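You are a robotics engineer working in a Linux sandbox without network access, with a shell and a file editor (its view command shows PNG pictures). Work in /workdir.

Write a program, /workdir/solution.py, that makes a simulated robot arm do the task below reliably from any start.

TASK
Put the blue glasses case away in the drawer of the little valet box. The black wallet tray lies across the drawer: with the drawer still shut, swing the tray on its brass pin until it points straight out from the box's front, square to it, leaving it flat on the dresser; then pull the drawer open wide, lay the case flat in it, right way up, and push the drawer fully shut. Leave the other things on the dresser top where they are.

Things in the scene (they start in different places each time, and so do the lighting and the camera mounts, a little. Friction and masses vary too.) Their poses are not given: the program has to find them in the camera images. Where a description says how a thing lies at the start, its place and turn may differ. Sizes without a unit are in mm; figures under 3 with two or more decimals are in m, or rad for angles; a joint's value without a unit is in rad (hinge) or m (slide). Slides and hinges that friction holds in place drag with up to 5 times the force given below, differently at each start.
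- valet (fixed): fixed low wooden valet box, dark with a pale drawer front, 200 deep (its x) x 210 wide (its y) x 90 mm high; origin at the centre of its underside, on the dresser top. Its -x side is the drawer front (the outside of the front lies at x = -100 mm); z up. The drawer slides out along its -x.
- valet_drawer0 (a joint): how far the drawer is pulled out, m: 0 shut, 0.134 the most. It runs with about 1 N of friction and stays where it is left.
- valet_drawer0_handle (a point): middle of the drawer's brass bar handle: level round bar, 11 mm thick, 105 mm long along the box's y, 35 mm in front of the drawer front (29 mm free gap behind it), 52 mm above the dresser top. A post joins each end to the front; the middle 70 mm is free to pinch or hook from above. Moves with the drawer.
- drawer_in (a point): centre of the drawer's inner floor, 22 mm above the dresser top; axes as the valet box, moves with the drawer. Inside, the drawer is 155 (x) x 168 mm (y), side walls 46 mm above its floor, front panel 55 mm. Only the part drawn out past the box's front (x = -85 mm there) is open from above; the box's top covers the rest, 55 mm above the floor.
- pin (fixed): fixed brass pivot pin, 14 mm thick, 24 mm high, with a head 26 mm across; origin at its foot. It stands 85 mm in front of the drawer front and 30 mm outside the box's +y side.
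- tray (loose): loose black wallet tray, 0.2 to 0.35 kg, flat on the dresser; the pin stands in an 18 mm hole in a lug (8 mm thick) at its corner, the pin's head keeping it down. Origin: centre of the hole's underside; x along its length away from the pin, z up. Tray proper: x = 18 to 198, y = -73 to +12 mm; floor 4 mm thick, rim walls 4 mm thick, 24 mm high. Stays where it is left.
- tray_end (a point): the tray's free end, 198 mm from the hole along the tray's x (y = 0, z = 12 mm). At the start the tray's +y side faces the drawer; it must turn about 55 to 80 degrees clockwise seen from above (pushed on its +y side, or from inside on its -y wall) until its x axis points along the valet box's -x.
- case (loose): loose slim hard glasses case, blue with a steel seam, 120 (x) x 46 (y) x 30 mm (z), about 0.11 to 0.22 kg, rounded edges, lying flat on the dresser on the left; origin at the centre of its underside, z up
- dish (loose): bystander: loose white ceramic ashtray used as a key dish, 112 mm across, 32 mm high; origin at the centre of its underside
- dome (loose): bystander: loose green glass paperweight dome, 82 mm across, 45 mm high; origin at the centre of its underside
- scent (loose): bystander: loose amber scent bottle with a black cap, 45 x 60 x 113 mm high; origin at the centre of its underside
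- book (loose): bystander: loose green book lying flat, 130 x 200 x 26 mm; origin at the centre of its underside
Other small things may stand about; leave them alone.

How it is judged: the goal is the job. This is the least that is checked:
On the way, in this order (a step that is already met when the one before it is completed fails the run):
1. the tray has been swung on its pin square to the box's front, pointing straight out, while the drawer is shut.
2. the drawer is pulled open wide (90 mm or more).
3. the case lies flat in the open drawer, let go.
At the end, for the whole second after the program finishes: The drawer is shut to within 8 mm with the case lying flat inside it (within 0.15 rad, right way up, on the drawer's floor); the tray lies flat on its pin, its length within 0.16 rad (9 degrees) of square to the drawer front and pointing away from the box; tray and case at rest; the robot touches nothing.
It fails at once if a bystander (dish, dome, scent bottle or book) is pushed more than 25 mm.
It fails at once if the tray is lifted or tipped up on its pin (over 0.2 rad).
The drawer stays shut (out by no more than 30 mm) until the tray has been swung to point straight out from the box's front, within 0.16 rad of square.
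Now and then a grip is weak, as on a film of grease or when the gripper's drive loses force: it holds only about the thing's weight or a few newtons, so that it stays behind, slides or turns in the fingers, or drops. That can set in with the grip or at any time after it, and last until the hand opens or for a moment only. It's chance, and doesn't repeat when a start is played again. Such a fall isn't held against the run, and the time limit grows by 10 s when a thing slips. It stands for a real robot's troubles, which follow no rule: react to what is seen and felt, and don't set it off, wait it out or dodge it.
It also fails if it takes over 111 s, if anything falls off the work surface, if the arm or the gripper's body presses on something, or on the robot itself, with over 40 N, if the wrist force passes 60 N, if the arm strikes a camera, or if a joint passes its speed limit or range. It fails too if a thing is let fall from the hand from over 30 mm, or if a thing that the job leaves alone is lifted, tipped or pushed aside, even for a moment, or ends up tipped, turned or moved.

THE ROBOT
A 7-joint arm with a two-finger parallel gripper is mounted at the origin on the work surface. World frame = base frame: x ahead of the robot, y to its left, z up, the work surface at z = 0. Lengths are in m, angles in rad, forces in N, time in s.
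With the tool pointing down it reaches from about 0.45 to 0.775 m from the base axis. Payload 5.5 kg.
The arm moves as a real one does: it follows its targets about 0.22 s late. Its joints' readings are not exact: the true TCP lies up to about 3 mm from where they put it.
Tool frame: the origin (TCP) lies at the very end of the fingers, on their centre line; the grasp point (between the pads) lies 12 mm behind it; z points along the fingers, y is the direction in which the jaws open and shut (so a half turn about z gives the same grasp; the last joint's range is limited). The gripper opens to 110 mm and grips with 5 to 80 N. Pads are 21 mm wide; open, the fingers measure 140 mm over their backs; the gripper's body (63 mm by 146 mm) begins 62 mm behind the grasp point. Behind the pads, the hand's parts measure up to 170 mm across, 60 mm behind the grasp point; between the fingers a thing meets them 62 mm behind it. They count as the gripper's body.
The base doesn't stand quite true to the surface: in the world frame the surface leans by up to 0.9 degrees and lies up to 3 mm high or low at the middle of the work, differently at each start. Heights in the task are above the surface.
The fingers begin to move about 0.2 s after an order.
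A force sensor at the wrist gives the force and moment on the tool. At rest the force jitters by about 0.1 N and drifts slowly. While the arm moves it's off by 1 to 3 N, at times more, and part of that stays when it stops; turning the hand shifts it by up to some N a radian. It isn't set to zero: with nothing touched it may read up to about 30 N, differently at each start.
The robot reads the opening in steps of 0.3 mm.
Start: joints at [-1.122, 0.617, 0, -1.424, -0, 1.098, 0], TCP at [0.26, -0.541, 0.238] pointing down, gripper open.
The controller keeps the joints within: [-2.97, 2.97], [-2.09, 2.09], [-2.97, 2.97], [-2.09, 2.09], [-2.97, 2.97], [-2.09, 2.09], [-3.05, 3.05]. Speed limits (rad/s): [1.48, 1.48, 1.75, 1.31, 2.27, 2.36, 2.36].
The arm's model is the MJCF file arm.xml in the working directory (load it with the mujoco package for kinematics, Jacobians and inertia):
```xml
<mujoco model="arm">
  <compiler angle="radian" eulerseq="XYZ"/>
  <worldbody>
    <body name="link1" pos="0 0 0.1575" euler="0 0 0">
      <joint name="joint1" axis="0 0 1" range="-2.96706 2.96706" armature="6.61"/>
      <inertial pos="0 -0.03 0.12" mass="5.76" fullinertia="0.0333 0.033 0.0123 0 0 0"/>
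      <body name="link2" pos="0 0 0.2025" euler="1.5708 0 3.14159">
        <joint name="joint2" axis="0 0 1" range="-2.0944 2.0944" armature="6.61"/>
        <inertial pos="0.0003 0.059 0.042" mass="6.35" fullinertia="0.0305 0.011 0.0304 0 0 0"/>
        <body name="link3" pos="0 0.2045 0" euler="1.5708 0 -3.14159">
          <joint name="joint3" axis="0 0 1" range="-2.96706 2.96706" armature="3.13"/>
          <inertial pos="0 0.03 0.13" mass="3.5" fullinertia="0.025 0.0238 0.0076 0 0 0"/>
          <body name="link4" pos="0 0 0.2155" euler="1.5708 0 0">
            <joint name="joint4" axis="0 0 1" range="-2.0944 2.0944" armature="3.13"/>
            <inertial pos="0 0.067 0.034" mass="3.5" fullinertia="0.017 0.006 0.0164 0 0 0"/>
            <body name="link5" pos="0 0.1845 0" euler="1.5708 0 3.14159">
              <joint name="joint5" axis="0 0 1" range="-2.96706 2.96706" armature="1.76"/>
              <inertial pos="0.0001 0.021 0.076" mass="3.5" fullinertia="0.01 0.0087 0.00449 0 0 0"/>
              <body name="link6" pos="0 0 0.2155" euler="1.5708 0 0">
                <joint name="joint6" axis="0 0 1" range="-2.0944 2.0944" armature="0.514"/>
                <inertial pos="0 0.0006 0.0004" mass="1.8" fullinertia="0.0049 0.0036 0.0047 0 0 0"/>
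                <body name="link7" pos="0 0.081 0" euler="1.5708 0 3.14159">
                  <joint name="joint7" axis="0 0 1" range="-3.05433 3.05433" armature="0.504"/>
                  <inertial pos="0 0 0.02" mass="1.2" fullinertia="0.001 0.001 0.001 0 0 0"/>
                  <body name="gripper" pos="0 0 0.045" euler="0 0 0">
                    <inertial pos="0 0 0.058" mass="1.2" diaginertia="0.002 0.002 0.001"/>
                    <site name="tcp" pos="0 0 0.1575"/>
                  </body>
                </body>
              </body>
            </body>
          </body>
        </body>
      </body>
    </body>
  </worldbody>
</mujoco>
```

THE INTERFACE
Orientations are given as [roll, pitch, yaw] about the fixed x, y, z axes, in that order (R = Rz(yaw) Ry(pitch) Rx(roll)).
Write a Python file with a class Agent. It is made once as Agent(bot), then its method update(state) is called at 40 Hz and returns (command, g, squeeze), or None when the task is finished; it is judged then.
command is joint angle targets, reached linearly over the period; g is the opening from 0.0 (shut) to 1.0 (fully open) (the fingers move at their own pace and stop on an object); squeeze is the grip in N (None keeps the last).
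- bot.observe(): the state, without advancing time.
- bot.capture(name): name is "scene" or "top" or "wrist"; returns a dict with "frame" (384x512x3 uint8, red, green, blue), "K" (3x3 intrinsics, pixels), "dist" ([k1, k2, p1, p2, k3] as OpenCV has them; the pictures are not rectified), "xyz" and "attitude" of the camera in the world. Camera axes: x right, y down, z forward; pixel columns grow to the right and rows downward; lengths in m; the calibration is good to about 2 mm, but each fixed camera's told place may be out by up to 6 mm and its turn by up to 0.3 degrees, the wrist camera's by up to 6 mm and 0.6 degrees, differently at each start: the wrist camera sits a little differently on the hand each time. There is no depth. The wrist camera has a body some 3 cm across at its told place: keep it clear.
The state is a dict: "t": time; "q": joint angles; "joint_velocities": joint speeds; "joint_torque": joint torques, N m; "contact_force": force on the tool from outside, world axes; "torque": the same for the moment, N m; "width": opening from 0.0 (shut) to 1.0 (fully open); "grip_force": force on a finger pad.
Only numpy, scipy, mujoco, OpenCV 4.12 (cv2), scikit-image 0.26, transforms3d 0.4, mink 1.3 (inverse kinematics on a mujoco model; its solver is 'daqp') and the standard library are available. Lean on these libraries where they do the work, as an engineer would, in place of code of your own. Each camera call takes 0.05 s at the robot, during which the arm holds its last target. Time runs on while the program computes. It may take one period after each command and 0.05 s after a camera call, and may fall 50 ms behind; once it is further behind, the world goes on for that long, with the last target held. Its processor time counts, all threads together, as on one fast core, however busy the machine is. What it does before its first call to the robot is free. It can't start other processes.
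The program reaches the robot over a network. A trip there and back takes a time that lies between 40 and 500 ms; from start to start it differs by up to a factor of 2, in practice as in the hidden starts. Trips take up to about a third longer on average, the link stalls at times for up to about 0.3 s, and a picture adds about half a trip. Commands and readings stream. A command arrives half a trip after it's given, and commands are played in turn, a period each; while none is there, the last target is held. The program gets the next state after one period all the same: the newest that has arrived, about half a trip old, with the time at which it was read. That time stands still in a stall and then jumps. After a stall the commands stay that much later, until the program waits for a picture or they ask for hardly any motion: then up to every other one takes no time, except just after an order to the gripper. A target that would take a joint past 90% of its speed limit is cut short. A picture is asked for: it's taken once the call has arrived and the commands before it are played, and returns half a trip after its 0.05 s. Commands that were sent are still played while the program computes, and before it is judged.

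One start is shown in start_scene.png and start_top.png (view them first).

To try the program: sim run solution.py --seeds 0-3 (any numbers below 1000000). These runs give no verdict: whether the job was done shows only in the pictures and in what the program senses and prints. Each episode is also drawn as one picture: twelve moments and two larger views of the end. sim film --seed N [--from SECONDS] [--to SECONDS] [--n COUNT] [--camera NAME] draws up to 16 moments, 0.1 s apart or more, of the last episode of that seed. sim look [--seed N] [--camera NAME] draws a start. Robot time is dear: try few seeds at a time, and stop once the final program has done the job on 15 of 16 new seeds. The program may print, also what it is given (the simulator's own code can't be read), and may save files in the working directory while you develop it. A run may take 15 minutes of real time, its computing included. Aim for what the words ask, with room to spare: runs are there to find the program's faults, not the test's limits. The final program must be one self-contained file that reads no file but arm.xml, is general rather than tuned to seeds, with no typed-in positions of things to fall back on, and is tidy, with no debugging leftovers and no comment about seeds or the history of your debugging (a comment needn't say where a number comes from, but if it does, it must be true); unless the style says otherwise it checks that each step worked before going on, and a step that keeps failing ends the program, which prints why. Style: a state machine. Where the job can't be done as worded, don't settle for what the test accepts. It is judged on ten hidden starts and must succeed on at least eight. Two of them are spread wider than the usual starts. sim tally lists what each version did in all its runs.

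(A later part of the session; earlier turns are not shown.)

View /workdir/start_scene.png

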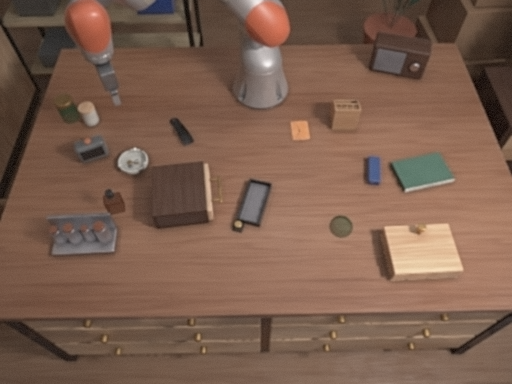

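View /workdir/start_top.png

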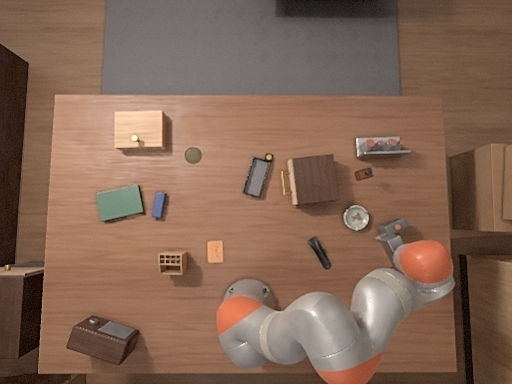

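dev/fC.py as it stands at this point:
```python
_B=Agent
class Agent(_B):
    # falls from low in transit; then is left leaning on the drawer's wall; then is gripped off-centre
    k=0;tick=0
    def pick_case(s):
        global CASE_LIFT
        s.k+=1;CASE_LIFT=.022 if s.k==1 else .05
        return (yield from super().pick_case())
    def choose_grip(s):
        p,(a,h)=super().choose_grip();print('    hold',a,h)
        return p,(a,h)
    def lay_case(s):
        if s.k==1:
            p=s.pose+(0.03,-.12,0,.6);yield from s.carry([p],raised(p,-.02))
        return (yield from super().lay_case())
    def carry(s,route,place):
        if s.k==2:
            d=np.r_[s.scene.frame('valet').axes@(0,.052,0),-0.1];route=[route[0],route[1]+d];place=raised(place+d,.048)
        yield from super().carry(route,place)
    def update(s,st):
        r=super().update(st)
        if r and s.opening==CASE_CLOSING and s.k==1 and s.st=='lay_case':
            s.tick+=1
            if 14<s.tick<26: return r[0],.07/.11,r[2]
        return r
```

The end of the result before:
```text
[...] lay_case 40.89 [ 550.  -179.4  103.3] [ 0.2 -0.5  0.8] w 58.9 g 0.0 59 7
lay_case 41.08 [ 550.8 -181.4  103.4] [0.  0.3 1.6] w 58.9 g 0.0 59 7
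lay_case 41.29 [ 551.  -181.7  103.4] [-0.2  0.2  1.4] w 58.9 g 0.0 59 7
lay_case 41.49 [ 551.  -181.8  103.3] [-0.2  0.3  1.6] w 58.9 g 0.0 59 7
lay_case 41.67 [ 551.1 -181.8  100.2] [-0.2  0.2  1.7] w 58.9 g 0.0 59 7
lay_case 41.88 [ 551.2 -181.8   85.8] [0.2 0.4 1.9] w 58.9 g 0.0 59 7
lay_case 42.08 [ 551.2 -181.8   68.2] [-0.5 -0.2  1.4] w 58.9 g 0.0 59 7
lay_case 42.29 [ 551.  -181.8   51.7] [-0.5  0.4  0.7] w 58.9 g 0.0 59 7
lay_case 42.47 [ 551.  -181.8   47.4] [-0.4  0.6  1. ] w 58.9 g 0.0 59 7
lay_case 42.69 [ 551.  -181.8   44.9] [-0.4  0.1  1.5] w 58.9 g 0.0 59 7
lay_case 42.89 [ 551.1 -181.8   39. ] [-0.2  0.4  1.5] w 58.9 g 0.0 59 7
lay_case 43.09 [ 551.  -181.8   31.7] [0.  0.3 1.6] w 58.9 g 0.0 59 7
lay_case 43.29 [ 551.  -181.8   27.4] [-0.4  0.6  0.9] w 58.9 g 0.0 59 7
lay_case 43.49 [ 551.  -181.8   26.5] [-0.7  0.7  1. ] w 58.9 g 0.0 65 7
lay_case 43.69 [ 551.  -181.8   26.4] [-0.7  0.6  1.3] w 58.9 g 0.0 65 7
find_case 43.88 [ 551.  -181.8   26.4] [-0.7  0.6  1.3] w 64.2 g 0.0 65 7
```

```bash
cd /workdir; sed -e 's/CASE_LIFT=.022/CASE_LIFT=.028/; s/if s.k==2:/if False:/' dev/fC.py > dev/fD.py; cat solution.py dev/dbg.py dev/fD.py > dev/runD.py; sim run dev/runD.py --seeds 201
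```

```bash
cd /workdir; sed -n 1,480p solution.py
```

```bash
cd /workdir; sed -n '481,$p' solution.py
```

```text
seed 201: ran (69.48 s, 1.49 s of it while the program computed)
  peaks (forces smoothed over 0.04 s; joint_speed as a share of its limit): {'wrist_N': 17.27, 'joint_speed': 0.69}
  printed:
    id 219498_7193
      0.7 survey dF=0 
      7.1 measure dF=4 (([ 1.2,  0.7, -2.1, -0.3, -3. , -9.8]), ([  555.7,  -329.6,    -3.6,    -0.7,    -0.7, -1539.1]), ([70.]))
      7.1 check_sweep dF=0 
      15.4 swing_tray dF=4 
      17.8 check_tray dF=4 (([2.6, 0.7]), ([0.4]))
      24.7 open_drawer dF=16 
      26.7 check_open dF=3 [126.8]
      29.2 find_case dF=4 (([-516.5, -184.5,   15.7]), ([-0. , -2.7, 15.6]))
        hold -0.0 0.008
        firm True 45.6 18.0
      34.2 pick_case dF=3 
      36.2 lay_case dF=3 
    Recovering in lay_case: the case slipped out of the fingers
      39.0 check_open dF=4 [126.8]
      42.8 find_case dF=4 (([-473.9, -172.9,   14.9]), ([ 0.6,  0. , 27.6]))
        hold -0.0 0.008
        firm True 45.6 18.0
      48.2 pick_case dF=4 
      54.4 lay_case dF=3 
      56.3 find_case dF=2 (([-21.6,  -0.9,  34.3]), ([ 0.4, -1.4,  1.6]))
      64.0 shut_drawer dF=18 
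      66.0 check_shut dF=3 [0.6]
      67.8 check_tray dF=3 (([2.5, 0.6]), ([0.4]))
    Done: tray 0.4 degrees from square, drawer out by 0.6 mm.
seed 201 drawn, picture: /workdir/pics/film_31_201.png
1 run
```

```text
"""Puts the glasses case away in the drawer of the valet box.

The top camera finds the things roughly.  The wrist camera then measures them by fitting
their known outlines, together with its own seat on the hand and the lean of the dresser.
A state machine (Agent) swings the tray, opens the drawer, lays the case in and shuts the
drawer, and looks at the result of each step before it goes on.  If the case lies in the way
of the tray or the drawer it is first moved aside; if anything else stands in the tray's
sweep, the program leaves everything as it is and says so.
"""
import enum
import itertools
from collections import deque, namedtuple

import cv2
import mink
import mujoco
import numpy as np
from scipy.ndimage import gaussian_filter1d
from scipy.optimize import least_squares
from scipy.spatial import KDTree
from scipy.spatial.transform import Rotation

cv2.setNumThreads(1)

# The robot.
PERIOD = 0.025
JOINT_SPEEDS = 0.7 * np.array([1.48, 1.48, 1.75, 1.31, 2.27, 2.36, 2.36])
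FULL_OPENING = 0.110
PAD_HALF_WIDTH = 0.0105
PAD_LENGTH = 0.024
FINGER_THICKNESS = 0.015
BODY_HEIGHT = 0.072  # from the fingertips to the hand's wide parts
BODY_HALF = np.array([0.032, 0.085, 0.0])

# The things, each in its own frame; boxes are (low corner, high corner).
VALET_BODY = ((-0.085, -0.105, 0.0), (0.100, 0.105, 0.090))
DRAWER_FRONT_TOP = 0.077
DRAWER_SIDE_TOP = 0.068
DRAWER_FLOOR = 0.022
DRAWER_TRAVEL = 0.134
DRAWER_INSIDE = ((-0.080, -0.084), (0.075, 0.084))
DRAWER_RUN = ((-0.295, -0.105), (-0.085, 0.105))  # with the fingers on its handle
HANDLE = np.array([-0.135, 0.0, 0.052])
HANDLE_HALF = np.array([0.0055, 0.0525, 0.0055])
PIN = np.array([-0.185, 0.135, 0.0])
PIN_HEAD_RADIUS = 0.013
PIN_HEIGHT = 0.024
TRAY_BODY = ((0.018, -0.073, 0.0), (0.198, 0.012, 0.024))
TRAY_WALL = 0.004
TRAY_PLAY = 0.002
CASE_HALF = np.array([0.060, 0.023, 0.015])
CASE_ROUNDING = 0.006
CASE_SEAM = 0.0005  # how far the seam stands out from the blue shell

# The job.
MAX_FAILURES = 4  # of any one state

FAST, SLOW, GENTLE = 0.40, 0.10, 0.04  # m/s
FORCE_LIMIT = 30.0
CLEAR_HEIGHT = 0.115  # fingertips clear the valet

TRAY_TOLERANCE = np.radians(3)
TRAY_PUSH_RADIUS = 0.140
TRAY_PUSH_HEIGHT = 0.012
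DRAWER_OPEN = 0.127
DRAWER_OPEN_ENOUGH = 0.115
DRAWER_SHUT_ENOUGH = 0.003
HANDLE_OPENING = 0.027
HANDLE_SQUEEZE = 7.0
CASE_OPENING = 0.059
CASE_CLOSING = 0.041  # little under its width, so that the fingers can't shut over a lost case
CASE_SQUEEZE = 18.0
LAYING_SQUEEZE = 7.0
CASE_GRIP_HEIGHT = 0.008  # of the fingertips above the case's underside
CASE_LIFT = 0.050


# ---------------------------------------------------------------- geometry

def wrap(angle):
    return (angle + np.pi) % (2 * np.pi) - np.pi


def unit(v):
    return v / np.linalg.norm(v, axis=-1, keepdims=True)


class Frame:
    """A rigid pose; calling it takes points from the frame to its parent."""

    def __init__(self, origin, axes):
        self.origin = np.asarray(origin, float)
        self.axes = axes

    @classmethod
    def of(cls, origin, rpy=(0, 0, 0)):
        return cls(origin, Rotation.from_euler("xyz", rpy).as_matrix())

    def __call__(self, points):
        return np.asarray(points) @ self.axes.T + self.origin

    def __matmul__(self, child):
        return Frame(self(child.origin), self.axes @ child.axes)

    def inverse(self):
        return Frame(-self.origin @ self.axes, self.axes.T)

    @property
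    def yaw(self):
        return np.arctan2(self.axes[1, 0], self.axes[0, 0])


def box_corners(low, high):
    return np.array(list(itertools.product(*zip(low, high))))


def depth_in(points, low, high):
    """How far points lie inside a box seen from above; negative outside it."""
    return np.minimum(points[..., :2] - low[:2], np.subtract(high[:2], points[..., :2])).min(-1)


def finger_marks():
    """Points under the fingers when they are opened for the case, in the hand's frame."""
    return np.array([(x, side * (CASE_OPENING / 2 + y), 0)
                     for x in np.linspace(-PAD_HALF_WIDTH, PAD_HALF_WIDTH, 5)
                     for y in np.linspace(0, FINGER_THICKNESS, 4) for side in (-1, 1)])


# ---------------------------------------------------------------- pictures

# Weights of red, green and blue that make a thing brighter than its surroundings.
WARM = (1, 0, -1)
COLD = (-1, 0, 1)
BRASS = (0, 1, -1)
DARK = (-1, 0, 0)
PALE = (1, 0, 0)


class Picture:
    def __init__(self, shot, opening):
        self.rgb = shot["frame"].astype(np.float32)
        self.K, self.dist = np.asarray(shot["K"]), np.asarray(shot["dist"])
        self.told = Frame.of(shot["xyz"], shot["attitude"])
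        self.opening = opening

    def channel(self, weights):
        mixed = self.rgb @ np.float32(weights)
        return 150 * mixed / (self.rgb[..., 1] + 20) if weights is BRASS else mixed

    def blue(self, strength=0.15):
        red, green, blue = np.moveaxis(self.rgb, -1, 0)
        return (blue > (1 + strength) * red + 4) & (blue > (1.04 + strength / 3) * green)

    def not_wood(self):
        """Mask of the things that lack the dresser's red, which neither shadow nor glare takes away."""
        red, green, _ = np.moveaxis(self.rgb, -1, 0)
        excess = cv2.blur(red - green, (3, 3))
        share = excess / (red + 20)
        mask = (excess < 0.5 * np.percentile(excess, 70)) & (share < 0.55 * np.percentile(share, 70))
        return cv2.morphologyEx(np.uint8(mask), cv2.MORPH_OPEN, np.ones((3, 3))) > 0

    def contrasty(self):
        grey = cv2.GaussianBlur(np.log(self.rgb.mean(-1) + 10), (0, 0), 1.0)
        return cv2.morphologyEx(grey, cv2.MORPH_GRADIENT, np.ones((3, 3))) > 0.15

    def project(self, points):
        """Pixels of points given in the camera's frame."""
        flat = points[..., :2] / points[..., 2:]
        r2 = (flat ** 2).sum(-1, keepdims=True)
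        k1, k2, _, _, k3 = self.dist
        return flat * (1 + r2 * (k1 + r2 * (k2 + r2 * k3))) * np.diag(self.K)[:2] + self.K[:2, 2]

    def on_level(self, camera, pixels, height):
        """Where the pixels' rays meet the level plane at a height."""
        flat = cv2.undistortPoints(np.float64(pixels).reshape(-1, 1, 2), self.K, self.dist)[:, 0]
        rays = np.c_[flat, np.ones(len(flat))] @ camera.axes.T
        return camera.origin + rays * (height - camera.origin[2]) / rays[:, 2:]

    def mask_on_level(self, camera, mask, height):
        if not mask.any():
            return np.zeros((0, 3))
        return self.on_level(camera, np.argwhere(mask)[:, ::-1], height)


# ---------------------------------------------------------------- rough search

CELL = 0.004
GRID_X, GRID_Y = np.meshgrid(np.arange(0.12, 0.96, CELL), np.arange(-0.72, 0.72, CELL), indexing="ij")
WORK_RADII = (0.33, 0.86)

# How things look from above: rectangles (x from, x to, y from, y to) painted in turn, each
# with its colour (WARM for the tray, BRASS for the valet) as a share of the dresser's.
TRAY_LOOK = [(1.0, (-0.030, 0.218, -0.093, 0.032)), (0.0, (0.018, 0.198, -0.073, 0.012)),
             (0.1, (-0.018, 0.018, -0.018, 0.018)), (1.2, (-0.011, 0.011, -0.011, 0.011))]
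VALET_LOOK = [(1.0, (-0.150, 0.120, -0.125, 0.125)), (0.4, (-0.085, 0.100, -0.105, 0.105)),
              (1.1, (-0.100, -0.085, -0.100, 0.100)), (1.3, (-0.141, -0.129, -0.052, 0.052))]


def plan_view(picture, colour, height):
    """A colour as a share of the dresser's, on the grid; true in place for things at the given height."""
    points = np.stack([GRID_X, GRID_Y, np.full_like(GRID_X, height)], -1)
    pixels = picture.project(picture.told.inverse()(points)).astype(np.float32)
    view = cv2.remap(picture.channel(colour), pixels, None, cv2.INTER_LINEAR, borderMode=cv2.BORDER_REPLICATE)
    return np.clip(view / np.median(view), 0, 1.3)


def likeness(image, look, yaw):
    """The normalised correlation of an image with a look, for the thing's origin at each cell."""
    half = int(np.abs(look[0][1]).reshape(2, 2).max(1) @ (1, 0.3) / CELL)
    gx, gy = np.mgrid[-half:half + 1, -half:half + 1] * CELL
    x, y = gx * np.cos(yaw) + gy * np.sin(yaw), gy * np.cos(yaw) - gx * np.sin(yaw)
    painted = np.full(x.shape, np.nan, np.float32)
    for shade, (x0, x1, y0, y1) in look:
        painted[(x >= x0) & (x <= x1) & (y >= y0) & (y <= y1)] = shade
    weights = np.float32(np.isfinite(painted) / np.isfinite(painted).sum())
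    pattern = np.nan_to_num((painted - np.nanmean(painted)) / np.nanstd(painted))
    variance = cv2.filter2D(image ** 2, -1, weights) - cv2.filter2D(image, -1, weights) ** 2
    return cv2.filter2D(image, -1, weights * pattern) / np.sqrt(variance + 0.003)


def find_valet(picture):
    """Finds the tray on its pin together with the box it lies before: (x, y, yaw, tray angle) or None."""
    low, high = plan_view(picture, WARM, 0.02), plan_view(picture, BRASS, 0.085)
    outside = np.hypot(GRID_X, GRID_Y) > WORK_RADII[1]
    trays = []
    for yaw in np.radians(np.arange(-180, 180, 5)):
        score = np.where(outside, -1, likeness(low, TRAY_LOOK, yaw))
        cell = np.unravel_index(score.argmax(), score.shape)
        trays.append((score[cell], GRID_X[cell], GRID_Y[cell], yaw))
    pairs = []
    for tray_score, pin_x, pin_y, tray_yaw in sorted(trays, reverse=True)[:6]:
        for angle in np.radians(np.arange(36, 100, 3)):
            yaw = wrap(tray_yaw - np.pi - angle)
            x, y, _ = Frame.of((pin_x, pin_y, 0), (0, 0, yaw))(-PIN)
            centre = (y - GRID_Y[0, 0]) / CELL, (x - GRID_X[0, 0]) / CELL
            score = likeness(cv2.getRectSubPix(high, (101, 101), centre), VALET_LOOK, yaw)[48:53, 48:53]
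            dx, dy = (np.array(np.unravel_index(score.argmax(), score.shape)) - 2) * CELL
            pairs.append((tray_score * score.max(), x + dx, y + dy, yaw, angle))
    return max(pairs)[1:] if max(pairs)[0] > 0.3 else None


def find_case(picture, camera, height):
    """Finds the blue patch most like the case, if it lay at a height: (x, y, yaw) or None."""
    # Glare can wash the blue out, so paler patches count too, at a penalty.
    patches = [(penalty, contour) for strength, penalty in ((0.25, 0.0), (0.12, 0.3), (0.0, 0.6))
               for contour in cv2.findContours(np.uint8(picture.blue(strength)), cv2.RETR_EXTERNAL,
                                               cv2.CHAIN_APPROX_SIMPLE)[0] if len(contour) > 3]
    found = []
    for penalty, contour in patches:
        points = 1000 * picture.on_level(camera, contour, height)[:, :2]
        centre, (length, width), angle = cv2.minAreaRect(np.float32(points))
        if length < width:
            length, width, angle = width, length, angle + 90
        (x, y), size = np.divide(centre, 1000), np.divide((length, width), 1000)
        misfit = penalty + np.abs(np.log((size + 0.004) / (2 * CASE_HALF[:2]))).sum()
        if misfit < 1.3 and x > 0 and WORK_RADII[0] < np.hypot(x, y) < WORK_RADII[1]:
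            found.append((misfit, x, y, np.radians(angle)))
    return min(found)[1:] if found else None


# ---------------------------------------------------------------- outline fitting

# Points on a part's outline, in the part's frame, with directions along and out of it.
Edge = namedtuple("Edge", "points along outward colour")
# The same points with the pixels at which the picture shows the outline, and its normals there.
Match = namedtuple("Match", "picture part points pixels normals")


def straight_edge(start, end, outward, colour, spacing=0.006):
    start, end = np.asarray(start, float), np.asarray(end, float)
    count = max(2, round(np.linalg.norm(end - start) / spacing))
    points = np.linspace(start, end, 2 * count + 3)[2:-2:2]
    return Edge(points, np.tile(unit(end - start), (count, 1)), np.tile(outward, (count, 1)), colour)


def box_outline(low, high, eye, colour, rounding=0.0, axes=(0, 1)):
    """The edges along some axes that bound a rounded box as seen from the eye."""
    low, high = np.add(low, rounding), np.subtract(high, rounding)
    edges = []
    for axis in axes:
        across = [i for i in range(3) if i != axis]
        if np.all((eye >= low - rounding)[across] & (eye <= high + rounding)[across]):
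            continue
        corners = box_corners(low[across], high[across])
        rays = (corners - eye[across]) @ (1, 1j)
        bearings = np.angle(rays / rays.mean())
        for i, side in ((bearings.argmax(), 1j), (bearings.argmin(), -1j)):
            normal = side * rays[i] / abs(rays[i])
            outward, start, end = np.zeros(3), low.copy(), high.copy()
            outward[across] = normal.real, normal.imag
            start[across] = end[across] = corners[i] + rounding * outward[across]
            edges.append(straight_edge(start, end, outward, colour))
    return edges


def upper(edges):
    """Leaves out the edges on the dresser, which shadows and reflections blur."""
    return [edge for edge in edges if edge.points[0, 2] > 0]


def part_outline(part, eye, opening):
    if part == "hand":
        edges, x, z = [], PAD_HALF_WIDTH, -PAD_LENGTH
        for side in (-1, 1):
            y = side * opening / 2
            edges += [straight_edge((-x, y, 0), (x, y, 0), (0, -side, 0), DARK, 0.002),
                      straight_edge((x, y, 0), (x, y, z), (1, 0, 0), DARK, 0.003),
                      straight_edge((-x, y, 0), (-x, y + side * 0.010, 0), (-1, 0, 0), COLD, 0.002)]
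        return edges
    if part == "valet":
        turns = np.linspace(0, 2 * np.pi, 20, endpoint=False)
        radial = np.c_[np.cos(turns), np.sin(turns), 0 * turns]
        head = Edge(PIN + (0, 0, PIN_HEIGHT) + PIN_HEAD_RADIUS * radial,
                    np.cross((0, 0, 1), radial), radial, WARM)
        x, z = VALET_BODY[0][0] - 0.001, DRAWER_FRONT_TOP
        shut_front = straight_edge((x, -0.095, z), (x, 0.095, z), (1, 0, 0), PALE)
        return upper(box_outline(*VALET_BODY, eye, COLD, axes=(0,))) + [head, shut_front]
    if part == "drawer":
        return box_outline(HANDLE - HANDLE_HALF, HANDLE + HANDLE_HALF, eye, BRASS, HANDLE_HALF[0], axes=(1,))
    if part == "tray":
        return upper(box_outline(*TRAY_BODY, eye, COLD))
    shell = CASE_HALF - (CASE_SEAM, CASE_SEAM, 0)
    return box_outline(-shell, shell, eye, COLD, CASE_ROUNDING, axes=(0, 1, 2))


class Scene:
    """What is known of the scene, and the fitting that improves it from wrist pictures."""

    MIN_CONTRAST = 2.0  # levels per pixel

    def __init__(self, hand_in_camera):
        self.hand_in_camera = hand_in_camera
        self.values = {
            "seat": np.zeros(6),    # the wrist camera's true pose in its told frame
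            "valet": np.zeros(6),   # position, and roll, pitch, yaw
            "tray": np.zeros(3),    # play on the pin, and angle still to swing
            "drawer": np.zeros(1),  # how far it is out
            "case": np.zeros(6),    # centre, and roll, pitch, yaw
        }

    def frame(self, name):
        value = self.values[name]
        if name == "tray":
            return self.frame("valet") @ Frame.of(PIN + (*value[:2], 0), (0, 0, np.pi + value[2]))
        if name == "drawer":
            return self.frame("valet") @ Frame((-value[0], 0, 0), np.eye(3))
        return Frame.of(value[:3], value[3:])

    @property
    def tray_angle(self):
        return self.values["tray"][2]

    @property
    def drawer_out(self):
        return self.values["drawer"][0]

    def surface_height(self, point):
        valet = self.frame("valet")
        return valet.origin[2] - (point[:2] - valet.origin[:2]) @ valet.axes[:2, 2] / valet.axes[2, 2]

    def camera(self, picture):
        return picture.told @ self.frame("seat")

    def in_camera(self, picture, part):
        if part == "hand":
            return self.frame("seat").inverse() @ self.hand_in_camera
        return self.camera(picture).inverse() @ self.frame(part)

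    def unhidden(self, picture):
        """Mask of the pixels that are clear of the hand and of the picture's border."""
        mask = np.zeros(picture.rgb.shape[:2], np.uint8)
        mask[5:-5, 5:-5] = 1
        x, y = PAD_HALF_WIDTH + 0.003, picture.opening / 2
        boxes = [((-x, side * (y - 0.002), 0.002), (x, side * (y + FINGER_THICKNESS + 0.002), -0.06))
                 for side in (-1, 1)]
        boxes.append(((-0.025, -0.05, -BODY_HEIGHT), (0, 0.05, -BODY_HEIGHT)))
        for box in boxes:
            pixels = picture.project(self.in_camera(picture, "hand")(box_corners(*box)))
            cv2.fillConvexPoly(mask, cv2.convexHull(np.int32(pixels)), 0)
        return mask

    def match(self, picture, part, reach):
        """Looks for a part's outline up to `reach` pixels from where it is expected.

        Returns the match and how many points of the outline should be in view.
        """
        pose = self.in_camera(picture, part)
        visible = self.unhidden(picture)
        steps = np.arange(-reach - 4, reach + 4.1, 0.5)
        edges = part_outline(part, pose.inverse().origin, picture.opening)
        channels = {colour: cv2.blur(picture.channel(colour), (3, 3)) for colour in {e.colour for e in edges}}
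        found, expected = [np.zeros((0, 7))], 0
        for edge in edges:
            pixels, ahead, beyond = (picture.project(pose(edge.points + 0.001 * shift))
                                     for shift in (0, edge.along, edge.outward))
            normals = unit(ahead - pixels) @ [[0, 1], [-1, 0]]
            normals *= np.sign(((beyond - pixels) * normals).sum(1, keepdims=True))
            lines = np.float32(pixels[:, None] + steps[:, None] * normals[:, None])
            profiles = cv2.remap(channels[edge.colour], lines, None, cv2.INTER_LINEAR,
                                 borderMode=cv2.BORDER_REPLICATE)
            fall = -2 * gaussian_filter1d(profiles, 1.6, order=1)
            best = (fall * np.exp(-0.5 * (steps / reach) ** 2))[:, 8:-8].argmax(1) + 8
            before, peak, after = (fall[np.arange(len(best)), best + i] for i in (-1, 0, 1))
            curve = np.minimum(before - 2 * peak + after, -1e-6)
            offsets = steps[best] + np.clip(0.25 * (before - after) / curve, -1, 1)
            seen = cv2.remap(visible, np.float32(pixels[None]), None, cv2.INTER_NEAREST)[0] > 0
            seen |= part == "hand"
            expected += seen.sum()
            rows = np.c_[edge.points, pixels + offsets[:, None] * normals, normals]
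            found.append(rows[seen & (peak > self.MIN_CONTRAST)])
        rows = np.vstack(found)
        return Match(picture, part, rows[:, :3], rows[:, 3:5], rows[:, 5:]), expected

    def errors(self, match):
        pixels = match.picture.project(self.in_camera(match.picture, match.part)(match.points))
        return ((pixels - match.pixels) * match.normals).sum(1)

    def agreement(self, pictures, part, tolerance=2.0):
        """The share of a part's outline that the pictures show where it is expected."""
        hits = total = 0
        for picture in pictures:
            match, expected = self.match(picture, part, 4)
            hits += (np.abs(self.errors(match)) < tolerance).sum()
            total += expected
        return hits / max(total, 12)

    def fit(self, pictures, parts, spreads, reaches):
        """Fits the values named in `spreads`, which tells how far each may stray from where it is."""
        names = list(spreads)
        start = np.concatenate([self.values[name] for name in names])
        scale = np.concatenate([spreads[name] for name in names])
        cuts = np.cumsum([len(spreads[name]) for name in names])[:-1]

        def residuals(x, matches, softness):
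            self.values.update(zip(names, np.split(start + scale * x, cuts)))
            errors = np.concatenate([self.errors(match) for match in matches]) / softness
            return np.r_[softness * np.sign(errors) * np.sqrt(np.log1p(errors ** 2)), x]

        x = np.zeros(len(start))
        for reach in reaches:
            matches = [self.match(picture, part, reach)[0] for picture in pictures for part in parts]
            arguments = matches, reach / 4
            x = least_squares(residuals, x, args=arguments, method="lm", ftol=1e-3, x_scale=1.0).x
            residuals(x, *arguments)

    def scan(self, picture, part, index, candidates):
        """Sets one of a part's values to the candidate that best explains the picture."""
        def score(candidate):
            self.values[part][index] = candidate
            return self.agreement([picture], part, tolerance=4.0)

        self.values[part][index] = max(candidates, key=score)

    def measure_valet(self, pictures, finger_pictures):
        """Fits the camera's seat, the valet and the tray; tells whether the pictures bear it out."""
        seat = [0.004] * 3 + [0.006] * 3
        self.fit(finger_pictures + pictures, ["hand"], {"seat": seat}, (25, 8, 4))
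        self.fit(pictures, ["valet", "tray"],
                 {"valet": [0.02, 0.02, 0.005, 1e-4, 1e-4, 0.1], "tray": [1e-4, 1e-4, 0.1]}, (30, 12))
        parts = ["hand", "valet", "tray", "drawer"]
        self.fit(pictures, parts, {"seat": seat, "valet": [0.02, 0.02, 0.01, 0.01, 0.01, 0.1],
                                   "tray": [0.002, 0.002, 0.1]}, (8, 4))
        return all(self.agreement(pictures, part, tolerance=3.0) > 0.55 for part in parts)

    def measure_tray(self, picture):
        self.values["tray"][:2] = 0
        self.scan(picture, "tray", 2, np.radians(np.arange(-24, 90, 1.5)))
        self.fit([picture], ["tray"], {"tray": [0.003, 0.003, 0.1]}, (10, 4))
        return self.agreement([picture], "tray", tolerance=3.0) > 0.5

    def measure_drawer(self, picture):
        self.scan(picture, "drawer", 0, np.arange(0, DRAWER_TRAVEL + 0.002, 0.003))
        self.fit([picture], ["drawer"], {"drawer": [0.01]}, (6, 4))
        return self.agreement([picture], "drawer", tolerance=3.0) > 0.5

    def measure_case(self, picture):
        """Finds the case in the picture, however it lies; tells whether it was found."""
        camera = self.camera(picture)
        fits = []
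        for height in (0.025, 0.050, 0.075, 0.100):
```

```text
            patch = find_case(picture, camera, height)
            if patch is None:
                continue
            x, y, yaw = patch
            for roll in (0, np.pi / 2):
                self.values["case"] = np.array([x, y, height - 0.01, roll, 0, yaw])
                self.fit([picture], ["case"], {"case": [0.02, 0.02, 0.03, 0.05, 0.3, 0.2]}, (16, 8, 4))
                fits.append((self.agreement([picture], "case"), self.values["case"]))
                if fits[-1][0] > 0.85:
                    return True
        if fits:
            score, self.values["case"] = max(fits, key=lambda fit: fit[0])
            return score > 0.5
        return False

    def case_tilt(self):
        return np.arccos(min(1.0, abs(self.frame("case").axes[2, 2])))

    def case_is_stowed(self):
        case = self.frame("drawer").inverse() @ self.frame("case")
        inside = depth_in(case(box_corners(-CASE_HALF, CASE_HALF)), *DRAWER_INSIDE).min() > -0.006
        return inside and abs(case.origin[2] - DRAWER_FLOOR - CASE_HALF[2]) < 0.008 and self.case_tilt() < 0.2

    def obstacle_height(self, points):
        """The highest top of the dresser, valet, drawer or tray under any of the points."""
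        (x0, y0), (x1, y1) = DRAWER_INSIDE
        (tx0, ty0, _), (tx1, ty1, rim) = TRAY_BODY
        solids = [
            ("valet", *VALET_BODY),
            ("valet", PIN - PIN_HEAD_RADIUS, PIN + (PIN_HEAD_RADIUS, PIN_HEAD_RADIUS, PIN_HEIGHT)),
            ("drawer", (x0, y0), (x1, y1, DRAWER_FLOOR)),
            ("drawer", (x0, y0 - 0.01), (x1, y0, DRAWER_SIDE_TOP)),
            ("drawer", (x0, y1), (x1, y1 + 0.01, DRAWER_SIDE_TOP)),
            ("drawer", (x0 - 0.020, -0.105), (x0, 0.105, DRAWER_FRONT_TOP)),
            ("drawer", HANDLE - HANDLE_HALF, HANDLE + HANDLE_HALF + (0.03, 0, 0)),
            ("tray", (tx0, ty0), (tx1, ty1, TRAY_WALL)),
            ("tray", (tx0, ty0), (tx1, ty0 + TRAY_WALL, rim)),
            ("tray", (tx0, ty1 - TRAY_WALL), (tx1, ty1, rim)),
            ("tray", (tx0, ty0), (tx0 + TRAY_WALL, ty1, rim)),
            ("tray", (tx1 - TRAY_WALL, ty0), (tx1, ty1, rim)),
        ]
        top = 0.0
        for part, low, high in solids:
            if depth_in(self.frame(part).inverse()(points), low, high).max() > -0.002:
                top = max(top, high[2])
        return top + self.surface_height(points.mean(0))

    def depth_in_sweep(self, points, end=0.0):
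        """How deep points lie in the room that the tray needs to swing to the end angle."""
        local = self.frame("valet").inverse()(points)
        angles = np.linspace(self.tray_angle, end, 2 + int(abs(self.tray_angle - end) / 0.01))
        return np.max([depth_in(Frame.of(PIN, (0, 0, np.pi + a)).inverse()(local), *TRAY_BODY) for a in angles], 0)

    def strangers(self, picture, camera, margin, mask=True):
        """Points of the things near the tray's sweep that are not the tray, the valet or the case."""
        near_case = cv2.dilate(np.uint8(picture.blue(0.05)), np.ones((5, 5)), iterations=2) > 0
        points = picture.mask_on_level(camera, mask & picture.not_wood() & ~near_case, TRAY_BODY[1][2])
        local = self.frame("valet").inverse()(points)
        radius = np.linalg.norm((local - PIN)[:, :2], axis=1)
        beside_tray = depth_in(self.frame("tray").inverse()(points), *TRAY_BODY) < -margin
        return points[beside_tray & (local[:, 0] < PIN[0]) & (radius > 0.08) & (radius < 0.26)]

    def case_in_the_way(self, case, margin):
        """Whether the tray or the drawer would come near a case lying there, or the fingers beside it."""
        x, y = CASE_HALF[:2]
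        sides = [(u * x, v * y, 0) for u in np.linspace(-1, 1, 13) for v in (-1, 0, 1)]
        points = Frame.of(case.origin, (0, 0, case.yaw))(np.vstack([sides, finger_marks()]))
        in_drawer_run = depth_in(self.frame("valet").inverse()(points), *DRAWER_RUN)
        return max(in_drawer_run.max(), self.depth_in_sweep(points).max()) > -margin

    def free_spot(self, top_picture):
        """The nearest bare place for the case that is out of the way, or None."""
        case = self.frame("case")
        taken = top_picture.mask_on_level(top_picture.told, top_picture.not_wood() | top_picture.contrasty(), 0.02)
        spots = np.stack([GRID_X, GRID_Y], -1)[::4, ::4].reshape(-1, 2)
        radius = np.linalg.norm(spots, axis=1)
        spots = spots[(radius > 0.44) & (radius < 0.72) & (KDTree(taken[:, :2]).query(spots)[0] > 0.085)]
        for spot in sorted(spots, key=lambda spot: np.linalg.norm(spot - case.origin[:2]))[:60]:
            if not self.case_in_the_way(Frame((*spot, case.origin[2]), case.axes), 0.018):
                return spot
        return None


# ---------------------------------------------------------------- the arm

def hand_pose(point, yaw, either_way=False):
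    """(x, y, z, yaw) of the downward hand, the yaw taken on the turn that suits the last joint."""
    neutral = np.arctan2(point[1], point[0]) + np.pi
    turn = wrap(2 * (yaw - neutral)) / 2 if either_way else wrap(yaw - neutral)
    return np.array([*point, neutral + turn])


def raised(pose, height):
    return pose + (0, 0, height, 0)


class Kinematics:
    def __init__(self):
        model = mujoco.MjModel.from_xml_path("arm.xml")
        self.configuration = mink.Configuration(model)
        self.tcp = mink.FrameTask("tcp", "site", position_cost=1.0, orientation_cost=0.05)
        self.elbow_up = mink.PostureTask(model, cost=[0, 0, 0.02, 0, 0, 0, 0])
        self.elbow_up.set_target(np.zeros(model.nq))
        self.limits = [mink.ConfigurationLimit(model, min_distance_from_limits=0.025)]

    def forward(self, q):
        self.configuration.update(q)
        pose = self.configuration.get_transform_frame_to_world("tcp", "site")
        return Frame(pose.translation().copy(), pose.rotation().as_matrix())

    def inverse(self, q, pose):
        self.configuration.update(q)
        self.tcp.set_target(mink.SE3.from_rotation_and_translation(
            mink.SO3.from_rpy_radians(np.pi, 0, pose[3]), pose[:3]))
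        for _ in range(10):
            step = mink.solve_ik(self.configuration, [self.tcp, self.elbow_up], 1.0, "daqp",
                                 damping=1e-4, limits=self.limits)
            self.configuration.integrate_inplace(step, 1.0)
            if np.abs(step).max() < 2e-3:
                break
        return self.configuration.q.copy()

    def plan(self, q, poses, speed):
        """Joint targets, one per period, along straight lines through the poses with rounded corners."""
        joints, times = [q], [0.0]
        for start, end in zip(poses, poses[1:]):
            length = np.linalg.norm((end - start)[:3])
            count = 1 + int(max(length / 0.015, abs(end[3] - start[3]) / 0.12))
            for pose in np.linspace(start, end, count + 1)[1:]:
                joints.append(self.inverse(joints[-1], pose))
                joint_time = np.max(np.abs(joints[-1] - joints[-2]) / JOINT_SPEEDS)
                times.append(times[-1] + max(length / count / speed, joint_time, 1e-4))
        window = np.hanning(18)[1:-1]
        ticks = np.arange(-len(window), times[-1] / PERIOD + len(window)) * PERIOD
        return np.column_stack([np.convolve(np.interp(ticks, times, joint), window / window.sum(), "valid")
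                                for joint in np.transpose(joints)])


# ---------------------------------------------------------------- the job

class State(enum.Enum):
    SURVEY = "survey"
    MEASURE = "measure"
    CHECK_SWEEP = "check_sweep"
    SWING_TRAY = "swing_tray"
    CHECK_TRAY = "check_tray"
    OPEN_DRAWER = "open_drawer"
    CHECK_OPEN = "check_open"
    FIND_CASE = "find_case"
    SEARCH_CASE = "search_case"
    PICK_CASE = "pick_case"
    MOVE_CASE_ASIDE = "move_case_aside"
    LAY_CASE = "lay_case"
    SHUT_DRAWER = "shut_drawer"
    CHECK_SHUT = "check_shut"
    DONE = "done"
    FAILED = "failed"


# Where to go on from when a state fails; a state that is not listed is tried again.
RECOVERY = {
    State.MEASURE: State.SURVEY,
    State.SWING_TRAY: State.CHECK_TRAY,
    State.OPEN_DRAWER: State.CHECK_OPEN,
    State.PICK_CASE: State.FIND_CASE,
    State.MOVE_CASE_ASIDE: State.FIND_CASE,
    State.LAY_CASE: State.CHECK_OPEN,
    State.SHUT_DRAWER: State.CHECK_SHUT,
}


class StepFailed(Exception):
    """A step did not work; `retry` names the state to go on from, if it isn't the usual one."""

    def __init__(self, reason, retry=None):
        super().__init__(reason)
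        self.retry = retry


class Agent:
    """Each state is a generator method that yields once a period and returns the next state."""

    def __init__(self, bot):
        self.bot = bot
        self.kinematics = Kinematics()
        self.reading = self.target = self.pose = self.home = self.scene = None
        self.opening, self.squeeze = FULL_OPENING, HANDLE_SQUEEZE
        self.first_picture = self.top_picture = self.case_picture = self.gripped_look = None
        self.tray_goal = 0.0
        self.hold = None  # where the fingertips are, seen from the case's underside, along the hand's x and up
        self.opened = self.put_down = self.stowed = False
        self.history = deque(maxlen=40)
        self.machine = self.run()

    def update(self, state):
        self.reading = state
        self.history.append(state)
        try:
            next(self.machine)
        except StopIteration:
            return None
        return self.target, self.opening / FULL_OPENING, self.squeeze

    def run(self):
        self.target = np.array(self.reading["q"])
        hand = self.kinematics.forward(self.target)
        self.pose = self.home = hand_pose(hand.origin, hand.yaw)
        self.first_picture = self.capture("wrist")
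        self.scene = Scene(self.first_picture.told.inverse() @ hand)

        failures = dict.fromkeys(State, 0)
        state = State.SURVEY
        while state not in (State.DONE, State.FAILED):
            try:
                state = yield from getattr(self, state.value)()
            except StepFailed as failure:
                failures[state] += 1
                if failures[state] >= MAX_FAILURES or failure.retry is State.FAILED:
                    print(f"Giving up in {state.value}: {failure}")
                    state = State.FAILED
                else:
                    print(f"Recovering in {state.value}: {failure}")
                    state = failure.retry or RECOVERY.get(state, state)
        if state is State.DONE:
            print(f"Done: tray {np.degrees(self.scene.tray_angle):.1f} degrees from square, "
                  f"drawer out by {1000 * self.scene.drawer_out:.1f} mm.")

    # -------- motions and senses

    @property
    def width(self):
        return self.reading["width"] * FULL_OPENING

    def holds_case(self):
        return self.width > CASE_CLOSING + 0.0025

    def case_is_firm(self):
        """Whether the wrist camera sees the case as it did when it was gripped."""
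        look = self.capture("wrist").blue()
        overlap = (look & self.gripped_look).sum() / max((look | self.gripped_look).sum(), 1)
        return overlap > 0.88 and self.holds_case()

    def move(self, *poses, speed=FAST, carrying=False):
        """Takes the hand through the poses; stops on a collision or if the carried case is lost."""
        start_force = np.array(self.reading["contact_force"])
        path = self.kinematics.plan(self.target, [self.pose, *poses], speed)
        for self.target in path:
            yield
            if np.linalg.norm(self.reading["contact_force"] - start_force) > FORCE_LIMIT:
                yield from self.halt(back_to=self.reading["q"])
                raise StepFailed("the hand ran into something", State.FAILED if carrying else None)
            if carrying and not self.holds_case():
                yield from self.halt(back_to=self.target)
                raise StepFailed("the case slipped out of the fingers")
        self.pose = poses[-1]

    def halt(self, back_to):
        steps = 4 + int(np.max(np.abs(back_to - self.target) / JOINT_SPEEDS) / PERIOD)
        for self.target in np.linspace(self.target, back_to, steps):
            yield
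        hand = self.kinematics.forward(self.target)
        self.pose = hand_pose(hand.origin, hand.yaw)

    def settle(self):
        """Waits until the readings show the arm at its target, or at rest near it under a load."""
        for _ in range(round(2.5 / PERIOD)):
            yield
            error = np.abs(self.reading["q"] - self.target).max()
            if error < 8e-4 or (error < 5e-3 and self.change("q") < 3e-4):
                return

    def change(self, key):
        """How much a reading has changed over the last 0.15 s."""
        earlier = [reading for reading in self.history if reading["t"] <= self.reading["t"] - 0.15]
        return np.max(np.abs(self.reading[key] - earlier[-1][key])) if earlier else np.inf

    def rise(self):
        if self.pose[2] < CLEAR_HEIGHT - 0.005:
            yield from self.move(raised(self.pose, CLEAR_HEIGHT - self.pose[2]), speed=2 * SLOW)

    def travel(self, pose):
        """Goes to a pose from above, clear of everything on the way."""
        height = max(pose[2], CLEAR_HEIGHT)
        yield from self.rise()
        yield from self.move(raised(pose, height - pose[2]))
        if pose[2] < height:
            yield from self.wait_for_fingers()
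            yield from self.settle()
            yield from self.move(pose, speed=1.5 * SLOW)
        yield from self.settle()

    def wait_for_fingers(self):
        for _ in range(round(3.0 / PERIOD)):
            if abs(self.width - self.opening) < 0.002:
                return
            yield
        raise StepFailed("the fingers did not reach their opening")

    def release(self, opening):
        self.opening = min(max(opening, self.width + 0.006), FULL_OPENING)
        yield from self.wait_for_fingers()

    def grip(self, opening, squeeze):
        """Closes the fingers and waits until they have stopped."""
        before = self.width
        self.opening, self.squeeze = opening, squeeze
        for _ in range(round(3.0 / PERIOD)):
            yield
            if self.width < before - 0.002 and self.change("width") < 0.005:
                return

    def capture(self, name):
        return Picture(self.bot.capture(name), self.width)

    def look_from(self, pose):
        """Takes a wrist picture with the fingers wide open."""
        yield from self.rise()
        self.opening = FULL_OPENING
        yield from self.travel(pose)
        yield from self.wait_for_fingers()
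        return self.capture("wrist")

    def valet_pose(self, point, turn=-np.pi / 2):
        """A hand pose given in the valet's frame; by default the jaws open along the drawer's run."""
        valet = self.scene.frame("valet")
        return hand_pose(valet(point), valet.yaw + turn)

    def handle_pose(self, out):
        return self.valet_pose(HANDLE - (out, 0, 0.010))

    def slide_drawer(self, *stages):
        """Takes the handle, moves it through stages of (how far out, speed), and lets it go."""
        self.opening = HANDLE_OPENING
        yield from self.travel(self.handle_pose(self.scene.drawer_out))
        yield from self.grip(0.0, HANDLE_SQUEEZE)
        try:
            if abs(self.width - 2 * HANDLE_HALF[0]) > 0.005:
                raise StepFailed("the fingers missed the handle")
            for out, speed in stages:
                yield from self.move(self.handle_pose(out), speed=speed)
            yield from self.settle()
        except StepFailed:
            yield from self.release(HANDLE_OPENING)
            raise
        yield from self.release(HANDLE_OPENING)

    # -------- the states

    def survey(self):
        yield from self.travel(self.home)
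        picture = self.top_picture = self.capture("top")
        valet = find_valet(picture)
        case = find_case(picture, picture.told, 0.025)
        if valet is None or case is None:
            raise StepFailed("the top camera does not show the " + ("case" if valet else "valet and tray"))
        self.scene.values.update(seat=np.zeros(6),
                                 valet=np.array([*valet[:2], 0, 0, 0, valet[2]]),
                                 tray=np.array([0, 0, valet[3]]),
                                 case=np.array([*case[:2], CASE_HALF[2], 0, 0, case[2]]))
        return State.MEASURE

    def measure(self):
        pictures = []
        for point, turn in (((-0.17, 0.04, 0.20), 0.0), ((-0.14, 0.05, 0.24), -np.pi / 2)):
            pictures.append((yield from self.look_from(self.valet_pose(point, turn))))
        if not self.scene.measure_valet(pictures, [self.first_picture]):
            raise StepFailed("the wrist pictures do not match the valet and tray")
        return State.CHECK_SWEEP

    def check_sweep(self):
        """Makes sure that the tray can swing without shoving anything."""
        scene, top = self.scene, self.top_picture
        points = scene.strangers(top, top.told, 0.025)
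        depths = scene.depth_in_sweep(points)
        if (depths > -0.022).sum() > 3:
            # From right above the nearest point, the thing's height does not shift its outline.
            nearest = points[np.argsort(depths)[-4:]].mean(0)
            x, y, _ = scene.frame("valet").inverse()(nearest)
            picture = yield from self.look_from(self.valet_pose((x, y - 0.045, 0.19)))
            points = scene.strangers(picture, scene.camera(picture), 0.012, scene.unhidden(picture) > 0)
            points = points[np.linalg.norm(points - nearest, axis=1) < 0.06]
            for self.tray_goal in (0.0, 0.7 * TRAY_TOLERANCE):
                depths = scene.depth_in_sweep(points, self.tray_goal)
                if (depths > TRAY_PLAY).sum() < 5:
                    break
            else:
                raise StepFailed(f"a thing that must be left alone stands {1000 * depths.max():.0f} mm inside "
                                 "the tray's sweep, so the tray can't be swung without pushing it", State.FAILED)
        return State.FIND_CASE if scene.case_in_the_way(scene.frame("case"), 0.025) else State.SWING_TRAY

    def swing_tray(self):
        """Pushes the +y wall round with shut fingers: from outside, or from inside to go back."""
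        valet, start, goal = self.scene.frame("valet"), self.scene.tray_angle, self.tray_goal
        side = 1 if start > goal else -1
        wall = TRAY_BODY[1][1] - (0 if side > 0 else TRAY_WALL)
        contact = wall + side * (PAD_HALF_WIDTH - TRAY_PLAY / 2)

        def pose(angle, gap=0.0):
            # Sliding inwards along the wall draws the tray in on its pin, which narrows its sweep.
            radius = TRAY_PUSH_RADIUS + 0.02 * angle
            point = Frame.of(PIN, (0, 0, np.pi + angle))((radius, contact + side * gap, TRAY_PUSH_HEIGHT))
            return hand_pose(valet(point), valet.yaw - np.pi / 2 + angle)

        self.opening = 0.0
        yield from self.travel(pose(start, gap=0.012))
        arc = np.linspace(start, goal, 2 + int(abs(start - goal) / 0.06))
        yield from self.move(pose(start), speed=GENTLE)
        yield from self.move(*map(pose, arc[1:]), speed=0.07)
        yield from self.move(pose(goal, gap=0.010), speed=SLOW)
        return State.CHECK_TRAY

    def check_tray(self):
        picture = yield from self.look_from(self.valet_pose((-0.24, 0.11, 0.20)))
        if not self.scene.measure_tray(picture):
            raise StepFailed("the tray is not to be seen on its pin")
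        if abs(self.scene.tray_angle) > TRAY_TOLERANCE:
            raise StepFailed(f"the tray is {np.degrees(self.scene.tray_angle):.1f} degrees from square",
                             State.SWING_TRAY)
        return State.DONE if self.stowed else State.OPEN_DRAWER

    def open_drawer(self):
        yield from self.slide_drawer((DRAWER_OPEN, 0.08))
        return State.CHECK_OPEN

    def check_open(self):
        picture = yield from self.look_from(self.valet_pose((-0.22, 0.0, 0.17)))
        before = self.scene.drawer_out
        if not self.scene.measure_drawer(picture):
            if not self.opened:
                raise StepFailed("the handle is not to be seen")
            self.scene.values["drawer"][0] = before  # a fallen case may be lying on the handle
        if self.scene.drawer_out < DRAWER_OPEN_ENOUGH:
            raise StepFailed(f"the drawer is out by only {1000 * self.scene.drawer_out:.0f} mm", State.OPEN_DRAWER)
        self.opened = True
        return State.FIND_CASE

    def find_case(self):
        """Looks at the case from right above it, and decides what is still to do with it."""
        for _ in range(3):
            case = self.scene.frame("case")
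            view = hand_pose((*case.origin[:2], case.origin[2] + 0.11), case.yaw, either_way=True)
            self.case_picture = yield from self.look_from(view)
            if not self.scene.measure_case(self.case_picture):
                self.scene.values["case"] = np.array([*case.origin, 0, 0, case.yaw])
                raise StepFailed("the case is not where it was expected", State.SEARCH_CASE)
            seen = self.scene.frame("case")
            if np.linalg.norm(seen.origin - case.origin) < 0.025 and abs(np.sin(seen.yaw - case.yaw)) < 0.3:
                break
        put_down, self.put_down = self.put_down, False
        if self.opened and self.scene.case_is_stowed():
            self.stowed = True
            return State.SHUT_DRAWER
        if self.scene.case_tilt() > 1.0:
            raise StepFailed("the case has tumbled, and its top can't be told from its underside", State.FAILED)
        if not self.opened and not self.scene.case_in_the_way(self.scene.frame("case"), 0.005):
            return State.SWING_TRAY
        if put_down:
            raise StepFailed("the case does not lie where it should", State.PICK_CASE)
        return State.PICK_CASE

    def search_case(self):
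        """Moves the arm out of the way and looks for the case with the fixed cameras."""
        yield from self.move(raised(self.pose, self.home[2] - self.pose[2]))
        yield from self.travel(self.home)
        for name in ("top", "scene"):
            picture = self.capture(name)
            case = find_case(picture, picture.told, 0.035)
            if case is not None:
                self.scene.values["case"] = np.array([*case[:2], 0.035, 0, 0, case[2]])
                return State.FIND_CASE
        raise StepFailed("no camera shows the case")

    def choose_grip(self):
        """The grip near the case's middle that leaves the hand most room: (pose, hold)."""
        scene, picture = self.scene, self.case_picture
        case = scene.frame("case")
        on_dresser = case.origin[2] - scene.surface_height(case.origin) < 0.025
        neighbours = np.float32(picture.not_wood() & on_dresser)
        body = box_corners(-BODY_HALF, BODY_HALF)
        grips = []
        for along in np.linspace(-0.03, 0.03, 7):
            hand = Frame.of(case((along, 0, 0)), (0, 0, case.yaw))
            fingers = hand(finger_marks())
            underside = hand.origin[2] - CASE_HALF[2]
            height = max(underside + CASE_GRIP_HEIGHT, scene.obstacle_height(fingers) + 0.005,
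                         scene.obstacle_height(hand(body)) + 0.005 - BODY_HEIGHT)
            if height - underside < 0.020:
                pixels = np.float32(picture.project(scene.camera(picture).inverse()(fingers)))
                crowded = cv2.remap(neighbours, pixels[None], None, cv2.INTER_NEAREST).mean()
                pose = hand_pose((*hand.origin[:2], height), case.yaw, either_way=True)
                grips.append((crowded + 3 * abs(along), pose, (along * np.cos(pose[3] - case.yaw), height - underside)))
        if not grips:
            raise StepFailed("there is no room for the fingers beside the case")
        return min(grips, key=lambda grip: grip[0])[1:]

    def pick_case(self):
        grip, self.hold = self.choose_grip()
        self.opening = CASE_OPENING
        yield from self.travel(grip)
        yield from self.grip(CASE_CLOSING, CASE_SQUEEZE)
        if not self.holds_case() or self.width > 2 * CASE_HALF[1] + 0.007:
            yield from self.release(CASE_OPENING)
            raise StepFailed("the fingers did not close on the case's width")
        self.gripped_look = self.capture("wrist").blue()
        yield from self.move(raised(grip, CASE_LIFT), speed=SLOW, carrying=True)
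        yield from self.settle()

        if not self.case_is_firm():
            if self.holds_case():
                yield from self.set_down(grip)
            raise StepFailed("the case slipped in the fingers")
        return State.LAY_CASE if self.opened else State.MOVE_CASE_ASIDE

    def set_down(self, pose):
        """Lowers the case with so light a grip that it slides in the fingers rather than being pressed."""
        yield from self.move(raised(pose, 0.02), speed=SLOW, carrying=True)
        self.squeeze = LAYING_SQUEEZE
        yield from self.move(pose, speed=GENTLE, carrying=True)
        yield from self.settle()
        yield from self.release(CASE_OPENING)

    def holding_at(self, pose):
        """The hand's pose that puts the middle of the held case's underside at a pose."""
        along, up = self.hold
        return pose + (along * np.cos(pose[3]), along * np.sin(pose[3]), up, 0)

    def carry(self, route, place):
        """Carries the case along a route and sets it down; it is next looked for under the hand."""
        try:
            yield from self.move(*route, speed=0.25, carrying=True)
            yield from self.settle()
            yield from self.set_down(place)
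        finally:
            hand = self.kinematics.forward(self.reading["q"])
            self.scene.values["case"] = np.array([*hand.origin[:2], 0.03, 0, 0, hand.yaw])
        self.put_down = True

    def move_case_aside(self):
        spot = self.scene.free_spot(self.top_picture)
        if spot is None:
            yield from self.set_down(raised(self.pose, -CASE_LIFT))
            raise StepFailed("the case is in the way, and there is no free place for it", State.FAILED)
        place = self.holding_at(np.array([*spot, self.scene.surface_height(spot), self.pose[3]]))
        yield from self.carry([raised(place, CASE_LIFT)], place)
        return State.FIND_CASE

    def lay_case(self):
        middle = (VALET_BODY[0][0] + DRAWER_INSIDE[0][0] - self.scene.drawer_out) / 2 - 0.002
        place = self.holding_at(self.valet_pose((middle, 0, DRAWER_FLOOR)))
        # A case that was picked up leaning hangs lower at one end.
        hang = CASE_HALF[0] * abs(self.scene.frame("case").axes[2, 0])
        above = raised(place, DRAWER_FRONT_TOP - DRAWER_FLOOR + 0.022 + hang)
        # Stay low over the open dresser, and be at full height well before the handle.
        distance = np.linalg.norm((above - self.pose)[:2])
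        risen = self.pose + (above - self.pose) * max(0.0, 1 - 0.19 / max(distance, 0.01))
        risen[2] = max(above[2], self.pose[2])
        yield from self.carry([risen, above], place)
        return State.FIND_CASE

    def shut_drawer(self):
        # The push runs a little past the stop: the lightly squeezed jaws give way, and limit the force.
        yield from self.slide_drawer((0.008, 0.08), (-0.003, 0.015))
        return State.CHECK_SHUT

    def check_shut(self):
        picture = yield from self.look_from(self.valet_pose((-0.17, 0.0, 0.17)))
        if not self.scene.measure_drawer(picture):
            raise StepFailed("the handle is not to be seen")
        if self.scene.drawer_out > DRAWER_SHUT_ENOUGH:
            raise StepFailed(f"the drawer is still out by {1000 * self.scene.drawer_out:.0f} mm", State.SHUT_DRAWER)
        return State.CHECK_TRAY
```

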